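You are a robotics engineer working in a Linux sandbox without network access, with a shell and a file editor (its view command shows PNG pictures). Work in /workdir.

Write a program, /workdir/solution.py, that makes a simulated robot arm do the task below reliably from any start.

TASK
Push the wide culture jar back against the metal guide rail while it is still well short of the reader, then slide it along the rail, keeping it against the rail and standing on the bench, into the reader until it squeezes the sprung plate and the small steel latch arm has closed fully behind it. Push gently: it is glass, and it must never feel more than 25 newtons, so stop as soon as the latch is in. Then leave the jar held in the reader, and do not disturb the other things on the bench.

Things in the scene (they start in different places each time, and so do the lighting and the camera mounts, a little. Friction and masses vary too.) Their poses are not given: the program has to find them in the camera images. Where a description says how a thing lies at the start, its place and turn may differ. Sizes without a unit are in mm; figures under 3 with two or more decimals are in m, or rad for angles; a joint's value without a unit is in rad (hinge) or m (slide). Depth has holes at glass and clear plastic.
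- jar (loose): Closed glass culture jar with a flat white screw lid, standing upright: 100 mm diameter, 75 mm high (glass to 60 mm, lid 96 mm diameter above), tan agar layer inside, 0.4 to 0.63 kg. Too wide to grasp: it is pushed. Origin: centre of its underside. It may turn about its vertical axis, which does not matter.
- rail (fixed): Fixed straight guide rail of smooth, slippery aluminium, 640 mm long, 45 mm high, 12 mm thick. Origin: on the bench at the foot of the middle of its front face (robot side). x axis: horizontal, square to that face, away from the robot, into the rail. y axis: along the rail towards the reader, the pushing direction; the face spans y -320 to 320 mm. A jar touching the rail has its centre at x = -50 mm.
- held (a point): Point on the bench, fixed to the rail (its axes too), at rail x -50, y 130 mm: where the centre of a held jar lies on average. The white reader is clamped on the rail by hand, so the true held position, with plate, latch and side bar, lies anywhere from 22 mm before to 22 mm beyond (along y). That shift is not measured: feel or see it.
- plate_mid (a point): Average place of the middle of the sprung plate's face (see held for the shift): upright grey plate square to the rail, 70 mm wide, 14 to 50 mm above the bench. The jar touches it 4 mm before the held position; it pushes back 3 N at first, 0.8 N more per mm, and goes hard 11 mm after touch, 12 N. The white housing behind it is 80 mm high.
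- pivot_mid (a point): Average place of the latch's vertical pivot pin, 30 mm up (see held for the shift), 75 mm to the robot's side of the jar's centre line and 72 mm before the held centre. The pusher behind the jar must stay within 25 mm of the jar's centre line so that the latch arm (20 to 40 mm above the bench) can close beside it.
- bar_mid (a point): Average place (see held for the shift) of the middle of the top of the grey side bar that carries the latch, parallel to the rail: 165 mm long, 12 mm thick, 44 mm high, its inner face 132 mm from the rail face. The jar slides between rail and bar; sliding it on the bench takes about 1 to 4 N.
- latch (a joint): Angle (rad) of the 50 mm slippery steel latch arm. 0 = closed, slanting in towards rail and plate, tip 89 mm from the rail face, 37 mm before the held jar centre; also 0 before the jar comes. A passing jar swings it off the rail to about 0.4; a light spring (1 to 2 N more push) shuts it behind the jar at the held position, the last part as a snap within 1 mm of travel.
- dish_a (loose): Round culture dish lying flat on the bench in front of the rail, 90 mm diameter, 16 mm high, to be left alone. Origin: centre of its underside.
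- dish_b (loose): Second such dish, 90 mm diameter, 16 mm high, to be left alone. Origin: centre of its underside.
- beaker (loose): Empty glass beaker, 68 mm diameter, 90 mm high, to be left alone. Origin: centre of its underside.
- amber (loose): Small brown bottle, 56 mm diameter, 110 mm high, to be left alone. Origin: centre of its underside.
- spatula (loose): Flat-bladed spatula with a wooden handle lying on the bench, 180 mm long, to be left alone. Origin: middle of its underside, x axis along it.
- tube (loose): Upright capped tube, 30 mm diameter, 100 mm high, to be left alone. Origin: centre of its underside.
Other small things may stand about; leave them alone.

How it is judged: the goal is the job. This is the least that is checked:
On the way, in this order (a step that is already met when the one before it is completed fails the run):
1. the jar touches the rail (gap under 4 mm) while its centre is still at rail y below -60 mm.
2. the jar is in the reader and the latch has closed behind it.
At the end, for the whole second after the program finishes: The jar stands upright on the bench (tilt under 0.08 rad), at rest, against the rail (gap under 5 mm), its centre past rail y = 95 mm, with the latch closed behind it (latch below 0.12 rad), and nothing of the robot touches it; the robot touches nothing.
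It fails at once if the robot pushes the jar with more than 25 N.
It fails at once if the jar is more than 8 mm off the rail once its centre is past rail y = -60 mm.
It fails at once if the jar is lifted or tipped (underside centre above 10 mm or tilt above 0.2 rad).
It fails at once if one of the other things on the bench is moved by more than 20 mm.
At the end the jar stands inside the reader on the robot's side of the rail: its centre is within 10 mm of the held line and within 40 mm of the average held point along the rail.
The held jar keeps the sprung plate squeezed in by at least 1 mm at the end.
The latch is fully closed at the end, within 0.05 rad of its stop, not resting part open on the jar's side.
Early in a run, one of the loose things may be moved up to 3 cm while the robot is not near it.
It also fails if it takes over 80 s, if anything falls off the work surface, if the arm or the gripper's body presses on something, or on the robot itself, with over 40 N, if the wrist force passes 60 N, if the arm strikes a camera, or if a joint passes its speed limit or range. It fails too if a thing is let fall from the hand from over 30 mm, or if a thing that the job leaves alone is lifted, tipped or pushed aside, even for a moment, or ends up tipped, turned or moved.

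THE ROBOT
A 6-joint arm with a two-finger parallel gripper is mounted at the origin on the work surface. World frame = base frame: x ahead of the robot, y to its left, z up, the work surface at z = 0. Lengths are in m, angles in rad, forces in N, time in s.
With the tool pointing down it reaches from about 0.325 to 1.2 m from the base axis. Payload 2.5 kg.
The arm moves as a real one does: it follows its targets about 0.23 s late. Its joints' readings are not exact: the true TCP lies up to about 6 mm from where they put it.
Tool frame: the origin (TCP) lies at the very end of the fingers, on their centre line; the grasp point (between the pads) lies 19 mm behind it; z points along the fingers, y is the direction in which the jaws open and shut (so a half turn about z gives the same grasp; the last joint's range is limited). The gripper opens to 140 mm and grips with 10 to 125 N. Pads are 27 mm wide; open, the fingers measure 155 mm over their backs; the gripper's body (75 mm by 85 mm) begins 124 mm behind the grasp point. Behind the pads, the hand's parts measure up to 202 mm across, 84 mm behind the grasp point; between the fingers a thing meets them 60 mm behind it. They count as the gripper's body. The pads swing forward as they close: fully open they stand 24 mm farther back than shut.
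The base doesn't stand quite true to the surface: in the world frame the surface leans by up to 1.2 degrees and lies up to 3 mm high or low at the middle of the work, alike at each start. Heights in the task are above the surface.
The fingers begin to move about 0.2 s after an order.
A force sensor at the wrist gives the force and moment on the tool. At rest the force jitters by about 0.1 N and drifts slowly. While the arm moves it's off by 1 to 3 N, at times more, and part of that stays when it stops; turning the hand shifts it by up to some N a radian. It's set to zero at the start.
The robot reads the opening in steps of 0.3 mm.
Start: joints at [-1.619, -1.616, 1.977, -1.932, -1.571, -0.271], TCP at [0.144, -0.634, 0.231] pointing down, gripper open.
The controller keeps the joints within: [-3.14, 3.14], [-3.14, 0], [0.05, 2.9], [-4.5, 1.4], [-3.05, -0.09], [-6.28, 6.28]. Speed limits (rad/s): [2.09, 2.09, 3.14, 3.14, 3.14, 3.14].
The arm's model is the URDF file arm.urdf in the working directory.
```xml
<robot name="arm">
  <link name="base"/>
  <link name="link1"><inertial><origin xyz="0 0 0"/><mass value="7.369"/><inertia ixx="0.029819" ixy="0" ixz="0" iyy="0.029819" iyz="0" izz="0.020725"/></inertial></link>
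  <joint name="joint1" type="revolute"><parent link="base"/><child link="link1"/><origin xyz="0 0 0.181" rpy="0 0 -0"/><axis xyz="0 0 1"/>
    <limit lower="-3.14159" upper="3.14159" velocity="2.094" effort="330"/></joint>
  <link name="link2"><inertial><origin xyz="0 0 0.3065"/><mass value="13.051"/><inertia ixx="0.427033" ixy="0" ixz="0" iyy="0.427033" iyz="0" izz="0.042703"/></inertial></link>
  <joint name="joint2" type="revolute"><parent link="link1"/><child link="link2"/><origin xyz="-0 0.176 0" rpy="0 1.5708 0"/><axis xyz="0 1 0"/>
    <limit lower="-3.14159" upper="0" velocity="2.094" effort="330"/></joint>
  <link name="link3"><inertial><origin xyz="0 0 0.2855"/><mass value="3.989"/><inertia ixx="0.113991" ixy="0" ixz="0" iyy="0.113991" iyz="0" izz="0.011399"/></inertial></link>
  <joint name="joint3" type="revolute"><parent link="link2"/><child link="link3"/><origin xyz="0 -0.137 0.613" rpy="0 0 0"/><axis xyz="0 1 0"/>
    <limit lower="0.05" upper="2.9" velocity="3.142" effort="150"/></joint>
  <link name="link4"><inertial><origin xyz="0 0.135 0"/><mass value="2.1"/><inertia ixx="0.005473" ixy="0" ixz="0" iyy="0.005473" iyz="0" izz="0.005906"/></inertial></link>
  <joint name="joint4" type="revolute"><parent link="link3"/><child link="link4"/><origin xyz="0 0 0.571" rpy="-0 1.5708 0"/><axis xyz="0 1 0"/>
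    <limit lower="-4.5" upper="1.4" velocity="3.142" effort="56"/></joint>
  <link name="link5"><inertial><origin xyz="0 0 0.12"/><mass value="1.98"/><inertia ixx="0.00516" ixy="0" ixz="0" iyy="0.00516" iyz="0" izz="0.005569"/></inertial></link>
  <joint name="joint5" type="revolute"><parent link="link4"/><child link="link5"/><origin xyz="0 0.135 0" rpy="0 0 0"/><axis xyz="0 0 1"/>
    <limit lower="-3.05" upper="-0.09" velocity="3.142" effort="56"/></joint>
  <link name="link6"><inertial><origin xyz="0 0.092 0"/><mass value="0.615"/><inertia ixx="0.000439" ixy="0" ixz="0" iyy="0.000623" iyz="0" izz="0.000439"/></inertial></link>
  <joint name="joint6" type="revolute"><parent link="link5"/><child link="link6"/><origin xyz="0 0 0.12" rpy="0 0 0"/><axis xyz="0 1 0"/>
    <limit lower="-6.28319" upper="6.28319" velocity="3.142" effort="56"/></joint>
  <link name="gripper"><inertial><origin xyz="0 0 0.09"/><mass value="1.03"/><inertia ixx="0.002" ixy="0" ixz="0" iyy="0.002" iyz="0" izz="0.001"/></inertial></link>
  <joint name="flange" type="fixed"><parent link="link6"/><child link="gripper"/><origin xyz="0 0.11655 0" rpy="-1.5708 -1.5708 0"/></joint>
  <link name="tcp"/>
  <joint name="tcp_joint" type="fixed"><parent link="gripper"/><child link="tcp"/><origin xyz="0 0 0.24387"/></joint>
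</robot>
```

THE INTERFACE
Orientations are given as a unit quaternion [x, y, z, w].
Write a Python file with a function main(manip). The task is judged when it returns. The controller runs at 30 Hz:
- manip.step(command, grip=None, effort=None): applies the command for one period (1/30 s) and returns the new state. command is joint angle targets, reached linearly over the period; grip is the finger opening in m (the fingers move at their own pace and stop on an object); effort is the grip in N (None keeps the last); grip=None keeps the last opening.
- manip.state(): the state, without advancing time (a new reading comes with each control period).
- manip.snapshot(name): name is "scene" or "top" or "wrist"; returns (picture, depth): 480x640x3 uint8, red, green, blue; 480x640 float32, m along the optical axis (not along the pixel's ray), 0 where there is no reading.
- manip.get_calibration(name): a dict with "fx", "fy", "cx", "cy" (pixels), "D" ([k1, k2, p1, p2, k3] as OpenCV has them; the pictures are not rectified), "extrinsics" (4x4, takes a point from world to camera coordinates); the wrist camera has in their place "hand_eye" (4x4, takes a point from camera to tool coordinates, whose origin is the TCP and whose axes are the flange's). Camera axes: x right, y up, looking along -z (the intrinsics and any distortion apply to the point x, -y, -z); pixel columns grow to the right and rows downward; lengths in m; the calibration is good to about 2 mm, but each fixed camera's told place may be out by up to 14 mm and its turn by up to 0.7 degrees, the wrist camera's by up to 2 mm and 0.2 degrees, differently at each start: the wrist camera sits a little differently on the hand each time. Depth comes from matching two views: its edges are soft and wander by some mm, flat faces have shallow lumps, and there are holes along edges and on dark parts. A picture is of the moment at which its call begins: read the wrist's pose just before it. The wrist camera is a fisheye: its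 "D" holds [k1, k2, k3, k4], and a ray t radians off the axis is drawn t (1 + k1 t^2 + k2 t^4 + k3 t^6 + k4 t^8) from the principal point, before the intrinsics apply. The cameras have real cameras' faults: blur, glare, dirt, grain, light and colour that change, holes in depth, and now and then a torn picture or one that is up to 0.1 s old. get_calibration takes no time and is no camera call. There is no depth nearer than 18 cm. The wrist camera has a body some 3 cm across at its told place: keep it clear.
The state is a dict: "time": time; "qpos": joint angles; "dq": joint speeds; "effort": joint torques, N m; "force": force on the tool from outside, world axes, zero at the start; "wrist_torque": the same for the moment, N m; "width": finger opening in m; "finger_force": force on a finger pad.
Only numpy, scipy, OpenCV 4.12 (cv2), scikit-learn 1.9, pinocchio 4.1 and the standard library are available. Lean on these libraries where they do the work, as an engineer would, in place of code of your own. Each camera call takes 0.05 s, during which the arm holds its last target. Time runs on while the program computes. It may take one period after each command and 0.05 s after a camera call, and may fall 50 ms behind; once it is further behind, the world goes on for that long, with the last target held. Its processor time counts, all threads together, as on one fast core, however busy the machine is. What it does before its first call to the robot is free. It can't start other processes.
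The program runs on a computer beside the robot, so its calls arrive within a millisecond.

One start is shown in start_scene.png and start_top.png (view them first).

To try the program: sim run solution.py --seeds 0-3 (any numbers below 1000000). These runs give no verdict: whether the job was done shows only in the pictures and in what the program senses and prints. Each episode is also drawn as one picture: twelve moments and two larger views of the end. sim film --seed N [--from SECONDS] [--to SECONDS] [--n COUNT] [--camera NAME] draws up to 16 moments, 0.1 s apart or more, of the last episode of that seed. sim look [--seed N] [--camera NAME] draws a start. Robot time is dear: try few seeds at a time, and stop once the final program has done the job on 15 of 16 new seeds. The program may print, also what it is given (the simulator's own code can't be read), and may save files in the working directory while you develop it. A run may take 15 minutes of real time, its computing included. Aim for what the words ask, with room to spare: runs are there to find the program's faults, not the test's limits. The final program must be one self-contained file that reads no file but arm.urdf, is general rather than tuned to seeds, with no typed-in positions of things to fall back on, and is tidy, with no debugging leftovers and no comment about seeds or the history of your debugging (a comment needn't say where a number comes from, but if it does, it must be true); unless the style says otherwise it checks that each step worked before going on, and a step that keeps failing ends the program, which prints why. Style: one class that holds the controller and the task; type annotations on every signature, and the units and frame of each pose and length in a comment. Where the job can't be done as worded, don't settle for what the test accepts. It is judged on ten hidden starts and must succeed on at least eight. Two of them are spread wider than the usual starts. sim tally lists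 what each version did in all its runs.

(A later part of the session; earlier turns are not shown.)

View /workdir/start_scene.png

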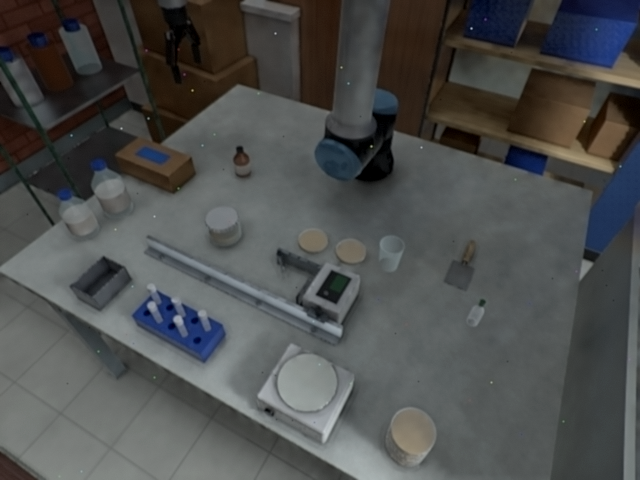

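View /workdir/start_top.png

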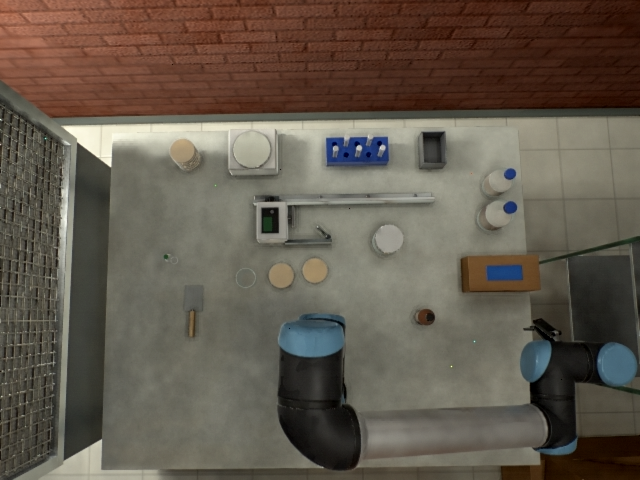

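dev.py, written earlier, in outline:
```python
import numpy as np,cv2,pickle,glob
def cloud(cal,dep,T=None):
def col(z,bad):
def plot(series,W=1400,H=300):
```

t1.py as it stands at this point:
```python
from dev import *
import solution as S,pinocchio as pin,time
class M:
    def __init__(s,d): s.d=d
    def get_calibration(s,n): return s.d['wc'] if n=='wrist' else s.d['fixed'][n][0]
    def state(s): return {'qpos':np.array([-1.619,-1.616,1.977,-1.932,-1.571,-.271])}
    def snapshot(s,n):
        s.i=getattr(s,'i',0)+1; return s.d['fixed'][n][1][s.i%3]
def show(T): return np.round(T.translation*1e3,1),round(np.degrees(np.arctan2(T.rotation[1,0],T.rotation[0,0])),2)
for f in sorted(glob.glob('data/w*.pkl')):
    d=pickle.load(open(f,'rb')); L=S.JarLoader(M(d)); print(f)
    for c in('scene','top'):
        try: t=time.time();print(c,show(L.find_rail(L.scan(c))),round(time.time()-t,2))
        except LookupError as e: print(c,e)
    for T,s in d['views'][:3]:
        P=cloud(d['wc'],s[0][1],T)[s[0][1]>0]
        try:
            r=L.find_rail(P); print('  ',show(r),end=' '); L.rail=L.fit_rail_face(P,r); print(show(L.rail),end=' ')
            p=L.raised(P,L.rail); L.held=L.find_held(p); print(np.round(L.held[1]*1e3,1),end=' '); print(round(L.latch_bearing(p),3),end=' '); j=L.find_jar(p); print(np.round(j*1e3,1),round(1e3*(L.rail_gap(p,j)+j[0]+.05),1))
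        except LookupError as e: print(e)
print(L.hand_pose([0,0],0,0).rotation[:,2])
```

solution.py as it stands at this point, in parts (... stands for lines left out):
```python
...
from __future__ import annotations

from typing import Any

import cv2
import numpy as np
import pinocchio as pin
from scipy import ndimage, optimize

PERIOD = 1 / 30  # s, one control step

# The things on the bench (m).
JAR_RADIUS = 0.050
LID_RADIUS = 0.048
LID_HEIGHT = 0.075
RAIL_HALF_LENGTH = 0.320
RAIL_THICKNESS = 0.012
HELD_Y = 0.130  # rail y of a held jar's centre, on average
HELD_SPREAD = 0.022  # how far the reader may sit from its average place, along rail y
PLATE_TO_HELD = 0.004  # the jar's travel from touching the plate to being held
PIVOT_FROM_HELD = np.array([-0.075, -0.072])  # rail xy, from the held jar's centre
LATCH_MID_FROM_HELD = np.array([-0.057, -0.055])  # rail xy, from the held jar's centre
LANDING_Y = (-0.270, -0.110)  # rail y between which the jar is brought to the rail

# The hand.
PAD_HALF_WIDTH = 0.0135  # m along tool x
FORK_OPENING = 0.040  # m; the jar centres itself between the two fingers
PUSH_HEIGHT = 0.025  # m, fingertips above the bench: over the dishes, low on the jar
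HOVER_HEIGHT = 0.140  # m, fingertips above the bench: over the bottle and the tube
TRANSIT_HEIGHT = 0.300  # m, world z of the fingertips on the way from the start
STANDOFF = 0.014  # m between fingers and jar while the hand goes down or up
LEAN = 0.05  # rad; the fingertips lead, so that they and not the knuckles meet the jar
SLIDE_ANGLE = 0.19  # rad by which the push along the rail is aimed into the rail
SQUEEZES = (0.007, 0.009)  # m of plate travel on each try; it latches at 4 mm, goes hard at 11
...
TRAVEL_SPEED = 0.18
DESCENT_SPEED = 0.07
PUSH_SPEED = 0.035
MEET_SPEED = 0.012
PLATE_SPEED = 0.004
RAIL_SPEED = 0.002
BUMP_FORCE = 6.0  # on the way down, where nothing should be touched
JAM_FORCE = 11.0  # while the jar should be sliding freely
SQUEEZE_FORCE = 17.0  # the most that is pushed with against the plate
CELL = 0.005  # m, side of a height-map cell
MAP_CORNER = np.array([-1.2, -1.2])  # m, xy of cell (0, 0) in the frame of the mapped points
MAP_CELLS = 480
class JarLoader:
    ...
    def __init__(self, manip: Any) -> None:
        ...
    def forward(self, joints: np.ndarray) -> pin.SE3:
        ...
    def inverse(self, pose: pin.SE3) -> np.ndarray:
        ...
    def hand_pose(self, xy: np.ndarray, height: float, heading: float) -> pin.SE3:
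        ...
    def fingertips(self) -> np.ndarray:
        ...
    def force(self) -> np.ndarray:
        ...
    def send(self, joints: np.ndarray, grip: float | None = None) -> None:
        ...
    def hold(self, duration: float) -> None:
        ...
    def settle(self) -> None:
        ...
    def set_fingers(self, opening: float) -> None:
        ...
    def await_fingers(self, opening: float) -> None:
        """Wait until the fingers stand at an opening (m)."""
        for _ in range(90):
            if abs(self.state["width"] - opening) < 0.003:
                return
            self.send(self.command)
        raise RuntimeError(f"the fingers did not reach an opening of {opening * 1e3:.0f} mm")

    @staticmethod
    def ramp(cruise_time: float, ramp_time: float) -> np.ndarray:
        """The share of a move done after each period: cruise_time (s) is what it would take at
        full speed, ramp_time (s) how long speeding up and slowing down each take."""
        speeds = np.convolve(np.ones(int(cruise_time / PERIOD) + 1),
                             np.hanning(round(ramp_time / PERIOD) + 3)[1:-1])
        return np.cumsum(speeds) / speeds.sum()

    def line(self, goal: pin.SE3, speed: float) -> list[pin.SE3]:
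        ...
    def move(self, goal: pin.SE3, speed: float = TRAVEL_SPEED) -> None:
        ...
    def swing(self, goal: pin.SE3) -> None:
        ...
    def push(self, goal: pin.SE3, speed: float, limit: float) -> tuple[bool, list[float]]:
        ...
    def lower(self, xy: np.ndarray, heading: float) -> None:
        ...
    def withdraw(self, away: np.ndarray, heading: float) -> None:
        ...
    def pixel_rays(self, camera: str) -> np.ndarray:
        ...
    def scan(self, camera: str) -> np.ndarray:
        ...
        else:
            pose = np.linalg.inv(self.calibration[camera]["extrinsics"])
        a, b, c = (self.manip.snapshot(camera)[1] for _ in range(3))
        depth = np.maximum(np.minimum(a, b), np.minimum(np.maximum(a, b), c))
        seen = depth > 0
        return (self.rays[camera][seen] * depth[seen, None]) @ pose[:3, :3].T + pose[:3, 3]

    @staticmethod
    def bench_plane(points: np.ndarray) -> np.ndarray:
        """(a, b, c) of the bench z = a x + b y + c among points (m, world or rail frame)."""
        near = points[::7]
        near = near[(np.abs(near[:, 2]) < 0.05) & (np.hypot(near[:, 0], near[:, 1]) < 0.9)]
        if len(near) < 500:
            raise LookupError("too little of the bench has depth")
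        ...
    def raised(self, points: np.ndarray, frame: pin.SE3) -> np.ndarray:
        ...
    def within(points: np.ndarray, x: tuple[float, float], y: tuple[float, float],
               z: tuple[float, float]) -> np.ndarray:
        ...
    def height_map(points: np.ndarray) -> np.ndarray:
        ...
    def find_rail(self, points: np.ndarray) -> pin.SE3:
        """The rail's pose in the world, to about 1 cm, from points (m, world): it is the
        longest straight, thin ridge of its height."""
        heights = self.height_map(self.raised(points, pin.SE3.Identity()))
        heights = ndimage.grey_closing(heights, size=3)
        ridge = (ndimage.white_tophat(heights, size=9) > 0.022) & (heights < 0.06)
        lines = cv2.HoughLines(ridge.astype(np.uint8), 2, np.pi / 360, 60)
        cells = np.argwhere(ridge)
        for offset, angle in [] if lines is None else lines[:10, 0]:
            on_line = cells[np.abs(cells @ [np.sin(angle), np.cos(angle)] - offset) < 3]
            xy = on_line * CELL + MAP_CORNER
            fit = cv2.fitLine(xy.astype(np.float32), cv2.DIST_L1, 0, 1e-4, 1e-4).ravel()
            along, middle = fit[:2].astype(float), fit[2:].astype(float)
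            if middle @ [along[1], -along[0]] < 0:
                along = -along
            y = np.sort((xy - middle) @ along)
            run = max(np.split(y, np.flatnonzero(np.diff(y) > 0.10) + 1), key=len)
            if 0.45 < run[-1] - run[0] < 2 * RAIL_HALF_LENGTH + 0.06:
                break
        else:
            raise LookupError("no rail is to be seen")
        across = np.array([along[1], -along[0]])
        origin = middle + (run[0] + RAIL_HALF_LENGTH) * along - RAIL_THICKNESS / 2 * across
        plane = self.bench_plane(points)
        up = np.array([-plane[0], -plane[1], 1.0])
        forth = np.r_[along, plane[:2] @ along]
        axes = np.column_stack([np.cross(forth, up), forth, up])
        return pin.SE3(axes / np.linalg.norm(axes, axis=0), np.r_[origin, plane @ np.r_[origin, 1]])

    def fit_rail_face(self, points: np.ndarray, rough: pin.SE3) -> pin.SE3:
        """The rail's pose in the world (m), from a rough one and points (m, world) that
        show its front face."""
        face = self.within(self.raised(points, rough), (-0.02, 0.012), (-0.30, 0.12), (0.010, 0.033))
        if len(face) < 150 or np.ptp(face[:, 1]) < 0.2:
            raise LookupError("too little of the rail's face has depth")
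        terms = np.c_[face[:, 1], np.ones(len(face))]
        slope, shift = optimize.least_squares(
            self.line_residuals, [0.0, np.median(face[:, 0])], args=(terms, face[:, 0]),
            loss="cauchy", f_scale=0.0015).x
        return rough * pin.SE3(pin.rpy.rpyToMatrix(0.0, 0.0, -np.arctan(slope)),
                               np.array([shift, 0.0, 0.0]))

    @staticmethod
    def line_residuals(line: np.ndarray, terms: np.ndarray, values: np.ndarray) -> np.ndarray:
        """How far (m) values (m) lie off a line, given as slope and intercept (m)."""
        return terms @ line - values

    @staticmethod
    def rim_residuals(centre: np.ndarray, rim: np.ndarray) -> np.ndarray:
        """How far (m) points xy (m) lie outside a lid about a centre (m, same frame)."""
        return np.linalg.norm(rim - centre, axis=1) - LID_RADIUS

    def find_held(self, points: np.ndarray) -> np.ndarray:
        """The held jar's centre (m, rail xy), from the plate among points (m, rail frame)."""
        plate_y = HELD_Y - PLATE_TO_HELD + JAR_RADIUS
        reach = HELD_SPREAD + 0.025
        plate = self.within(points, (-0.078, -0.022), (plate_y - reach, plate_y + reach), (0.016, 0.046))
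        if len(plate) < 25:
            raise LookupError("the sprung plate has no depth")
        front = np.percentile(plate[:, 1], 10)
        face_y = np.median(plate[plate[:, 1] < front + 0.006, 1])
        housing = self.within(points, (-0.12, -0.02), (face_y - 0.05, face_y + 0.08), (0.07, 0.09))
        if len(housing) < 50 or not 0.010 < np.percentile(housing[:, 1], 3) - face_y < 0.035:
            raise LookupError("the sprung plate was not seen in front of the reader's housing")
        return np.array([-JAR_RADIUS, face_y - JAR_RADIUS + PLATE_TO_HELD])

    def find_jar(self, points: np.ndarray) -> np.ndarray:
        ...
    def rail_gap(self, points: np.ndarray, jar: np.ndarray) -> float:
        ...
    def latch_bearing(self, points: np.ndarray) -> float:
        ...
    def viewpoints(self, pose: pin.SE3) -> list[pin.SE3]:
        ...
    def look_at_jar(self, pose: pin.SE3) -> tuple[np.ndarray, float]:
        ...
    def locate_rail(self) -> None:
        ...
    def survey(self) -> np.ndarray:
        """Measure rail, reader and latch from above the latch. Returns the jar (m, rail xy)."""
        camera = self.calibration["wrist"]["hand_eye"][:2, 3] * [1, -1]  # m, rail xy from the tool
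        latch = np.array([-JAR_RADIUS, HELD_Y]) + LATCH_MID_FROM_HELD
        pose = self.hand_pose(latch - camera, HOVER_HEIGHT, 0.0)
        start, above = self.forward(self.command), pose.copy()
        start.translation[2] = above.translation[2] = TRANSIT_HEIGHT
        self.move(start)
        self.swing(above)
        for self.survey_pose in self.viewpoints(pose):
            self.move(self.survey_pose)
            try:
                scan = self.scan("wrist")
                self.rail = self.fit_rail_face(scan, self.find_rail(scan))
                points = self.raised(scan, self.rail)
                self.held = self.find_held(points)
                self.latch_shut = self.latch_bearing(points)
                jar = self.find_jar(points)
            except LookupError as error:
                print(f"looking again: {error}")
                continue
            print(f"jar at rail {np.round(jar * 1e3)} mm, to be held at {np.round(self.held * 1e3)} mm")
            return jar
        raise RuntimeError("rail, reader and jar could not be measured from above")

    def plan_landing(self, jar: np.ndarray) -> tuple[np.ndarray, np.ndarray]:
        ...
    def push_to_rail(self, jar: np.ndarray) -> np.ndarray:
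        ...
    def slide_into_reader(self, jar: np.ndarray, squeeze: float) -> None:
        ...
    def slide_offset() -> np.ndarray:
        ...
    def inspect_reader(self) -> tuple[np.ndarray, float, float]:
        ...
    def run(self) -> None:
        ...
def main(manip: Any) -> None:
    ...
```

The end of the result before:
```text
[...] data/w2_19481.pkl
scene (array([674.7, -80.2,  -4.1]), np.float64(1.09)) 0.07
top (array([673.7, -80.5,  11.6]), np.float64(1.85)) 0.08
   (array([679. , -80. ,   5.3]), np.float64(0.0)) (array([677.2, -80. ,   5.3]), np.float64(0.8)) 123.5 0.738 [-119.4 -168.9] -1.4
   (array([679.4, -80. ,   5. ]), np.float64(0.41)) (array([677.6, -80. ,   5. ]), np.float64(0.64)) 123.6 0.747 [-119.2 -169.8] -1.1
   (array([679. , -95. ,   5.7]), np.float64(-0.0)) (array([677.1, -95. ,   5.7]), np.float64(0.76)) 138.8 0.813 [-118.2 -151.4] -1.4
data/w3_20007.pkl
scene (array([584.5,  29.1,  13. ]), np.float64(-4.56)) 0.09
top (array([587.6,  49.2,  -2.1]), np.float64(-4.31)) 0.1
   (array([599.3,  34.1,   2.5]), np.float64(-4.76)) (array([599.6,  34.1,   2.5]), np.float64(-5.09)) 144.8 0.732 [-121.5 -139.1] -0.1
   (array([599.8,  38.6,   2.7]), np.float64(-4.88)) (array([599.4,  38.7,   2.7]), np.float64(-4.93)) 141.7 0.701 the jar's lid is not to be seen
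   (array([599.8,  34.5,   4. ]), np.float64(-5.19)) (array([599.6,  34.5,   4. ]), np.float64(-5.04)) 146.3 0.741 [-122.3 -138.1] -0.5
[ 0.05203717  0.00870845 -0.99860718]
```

```bash
cd /workdir; python3 - <<'E'
s=open('solution.py').read()
a=s.index("        across = np.array([along[1], -along[0]])"); b=s.index("    @staticmethod\n    def rim_residuals")
s=s[:a]+'''        across = np.array([along[1], -along[0]])
        origin = middle + (run[0] + RAIL_HALF_LENGTH) * along - RAIL_THICKNESS / 2 * across
        return self.frame_on_bench(points, origin, along)

    def frame_on_bench(self, points: np.ndarray, origin: np.ndarray, along: np.ndarray) -> pin.SE3:
        """A frame lying on the bench seen in points (m, world), given its origin (m, world xy)
        and the direction of its y axis (world xy)."""
        plane = self.bench_plane(points)
        up = np.array([-plane[0], -plane[1], 1.0])
        forth = np.r_[along, plane[:2] @ along]
        axes = np.column_stack([np.cross(forth, up), forth, up])
        return pin.SE3(axes / np.linalg.norm(axes, axis=0), np.r_[origin, plane @ np.r_[origin, 1]])

    def refine_rail(self, points: np.ndarray) -> pin.SE3:
        """The rail's pose in the world (m), corrected by its front face in points (m, world)."""
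        rough = self.frame_on_bench(points, self.rail.translation[:2], self.rail.rotation[:2, 1])
        face = self.within(self.raised(points, rough), (-0.045, 0.045), (-0.30, 0.11), (0.010, 0.033))
        stretch = np.floor(face[:, 1] / 0.015)
        stretches = [face[stretch == i] for i in np.unique(stretch)]
        fronts = np.array([np.median(s[s[:, 0] < np.percentile(s[:, 0], 20) + 0.005], axis=0)
                           for s in stretches if len(s) >= 6]).reshape(-1, 3)
        if len(fronts) < 12:
            raise LookupError("too little of the rail's face has depth")
        slope, shift = stats.siegelslopes(fronts[:, 0], fronts[:, 1])
        fronts = fronts[np.abs(fronts[:, 0] - slope * fronts[:, 1] - shift) < 0.003]
        if len(fronts) < 12:
            raise LookupError("the rail's face does not look straight")
        slope, shift = np.polyfit(fronts[:, 1], fronts[:, 0], 1)
        return rough * pin.SE3(pin.rpy.rpyToMatrix(0.0, 0.0, -np.arctan(slope)),
                               np.array([shift, 0.0, 0.0]))

'''+s[b:]
a=s.index("        plate_y = HELD_Y - PLATE"); b=s.index("        return np.array([-JAR_RADIUS, face_y")
s=s[:a]+'''        housing = self.within(points, (-0.12, -0.02), (HELD_Y - 0.02, HELD_Y + 0.20), (0.055, 0.09))
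        if len(housing) < 100:
            raise LookupError("the reader's housing has no depth")
        wall = np.percentile(housing[:, 1], 5)
        plate = self.within(points, (-0.078, -0.022), (wall - 0.04, wall - 0.01), (0.016, 0.046))
        if len(plate) < 25:
            raise LookupError("the sprung plate has no depth")
        face_y = np.median(plate[plate[:, 1] < np.percentile(plate[:, 1], 10) + 0.006, 1])
'''+s[b:]
s=s.replace("self.rail = self.fit_rail_face(scan, self.find_rail(scan))","self.rail = self.refine_rail(scan)")
s=s.replace("ndimage, optimize","ndimage, optimize, stats")
s=s.replace("HELD_SPREAD = 0.022  # how far the reader may sit from its average place, along rail y\n","")
s=s.replace("to about 1 cm","to about 2 cm")
open('solution.py','w').write(s)
t=open('t1.py').read()
t=t.replace("r=L.find_rail(P); print('  ',show(r),end=' '); L.rail=L.fit_rail_face(P,r)","L.rail=L.find_rail(L.scan('top')); L.rail=L.refine_rail(P)")
open('t1.py','w').write(t)
E
python3 t1.py; cat > go.sh <<'E'
cat solution.py wrap.py > devrun.py; sim run devrun.py --seeds $1
E
sh go.sh 1
```

```text
data/w0_16292.pkl
scene (array([696.4,  93.7,  -6.2]), np.float64(4.4)) 0.1
top (array([676.4, 122.8,   2.9]), np.float64(5.05)) 0.09
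(array([687.9, 123.8,   6. ]), np.float64(4.94)) 96.6 0.729 [-119.9 -171.7] -1.7
(array([687.6, 123.8,   6. ]), np.float64(4.89)) 98.2 0.695 [-119.4 -171.4] -1.2
(array([687.6, 123.8,   7.8]), np.float64(4.87)) 98.0 0.773 [-119.4 -169.6] -0.8
data/w1_18540.pkl
scene (array([560.8,  13.6,  -2.9]), np.float64(-4.46)) 0.09
top (array([580.4,   9. ,  15. ]), np.float64(-4.5)) 0.1
(array([572. ,   9.7,   2.3]), np.float64(-5.15)) 132.3 0.681 [-100.1 -214.2] 0.6
(array([570.7,   9.8,   2.8]), np.float64(-5.19)) 132.3 0.677 too little of the lid's rim has depth
the rail's face does not look straight
data/w2_19481.pkl
scene (array([674.7, -80.2,  -4.1]), np.float64(1.09)) 0.08
top (array([673.7, -80.5,  11.6]), np.float64(1.85)) 0.09
(array([677.1, -80.4,   5.3]), np.float64(0.8)) 123.9 0.737 [-119.4 -168.4] -1.4
(array([677.6, -80.4,   5. ]), np.float64(0.63)) 123.9 0.747 [-119.2 -169.4] -1.1
(array([676.9, -80.4,   5.9]), np.float64(0.72)) 124.1 0.813 [-118.1 -166. ] -1.2
data/w3_20007.pkl
scene (array([584.5,  29.1,  13. ]), np.float64(-4.56)) 0.08
top (array([587.6,  49.2,  -2.1]), np.float64(-4.31)) 0.1
(array([600.8,  48.2,   2.6]), np.float64(-5.12)) 130.6 0.732 [-121.4 -153.4] 0.0
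(array([600.2,  48.3,   2.8]), np.float64(-4.9)) 132.1 0.699 the jar's lid is not to be seen
(array([600.8,  48.2,   4.2]), np.float64(-5.04)) 132.5 0.74 [-122.3 -151.8] -0.5
[ 0.05203713  0.00870794 -0.99860718]
seed 1: ran (51.95 s, 0.07 s of it while the program computed)
  peaks (forces smoothed over 0.04 s; joint_speed as a share of its limit): {'wrist_N': 11.37, 'joint_speed': 0.39}
  printed:
    jar at rail [-119. -139.] mm, to be held at [-50. 129.] mm
    sliding takes 1.5 N; rail felt at +2.8 mm from where it was seen
    jar at rail [ -50. -142.] mm, -0.5 mm from the rail
    plate felt at -1.0 mm from where it was seen; squeezed 6.0 mm with 10.7 N
    jar +0.8 mm short of held, -0.6 mm from the rail; latch at +0.00 rad
    done: the jar is latched in the reader
    tag 2381 t 50.5 rail [0.69  0.093 0.007] 4.8
seed 1 drawn, picture: /workdir/pics/film_6_1.png
1 run
```

View /workdir/pics/film_6_1.png

```bash
cd /workdir; cat > an.py <<'E'
from dev import *
import sys,pinocchio as pin
m=pin.buildModelFromUrdf('arm.urdf'); D=m.createData(); F=m.getFrameId('tcp')
def fk(q):
    pin.framesForwardKinematics(m,D,q); return D.oMf[F].copy()
def load(tag):
    d=pickle.load(open(f'data/r{tag}.pkl','rb')); R=pin.SE3(d['rail'])
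    t=np.array([s['time'] for q,s in d['log']]); p=np.array([R.actInv(fk(s['qpos']).translation) for q,s in d['log']])*1e3
    c=np.array([R.actInv(fk(q).translation) for q,s in d['log']])*1e3; f=np.array([s['force'] for q,s in d['log']])@R.rotation
    return d,t,p,c,f
if __name__=='__main__':
    d,t,p,c,f=load(sys.argv[1]); low=np.flatnonzero(p[:,2]<28); segs=np.split(low,np.flatnonzero(np.diff(low)>1)+1); ims=[plot([(t,p[:,i]) for i in range(3)],H=250)]
    for k,s in enumerate(segs):
        f0=f[s[15:20]].mean(0); ims.append(plot([(t[s],f[s,i]-f0[i]) for i in range(3)],H=250)); ax=0 if np.ptp(p[s,0])>np.ptp(p[s,1]) else 1
        e=s[p[s,ax]>p[s,ax].max()-(25 if ax else 8)]
        ims.append(np.hstack([plot([(p[e,ax],f[e,i]-f0[i]) for i in range(3)],W=700,H=250),plot([(t[e],p[e,ax]),(t[e],c[e,ax])],W=700,H=250)]))
    cv2.imwrite('m.png',np.vstack(ims))
    w=[r for n,s,r in d['snaps'] if n=='wrist'][::3]; cv2.imwrite('m2.png',np.hstack([np.vstack([r[0][...,::-1],col(.44-r[1]-.08,r[1]==0)]) for r in w]))
E
python3 an.py 2381
```

View /workdir/m.png

View /workdir/m2.png

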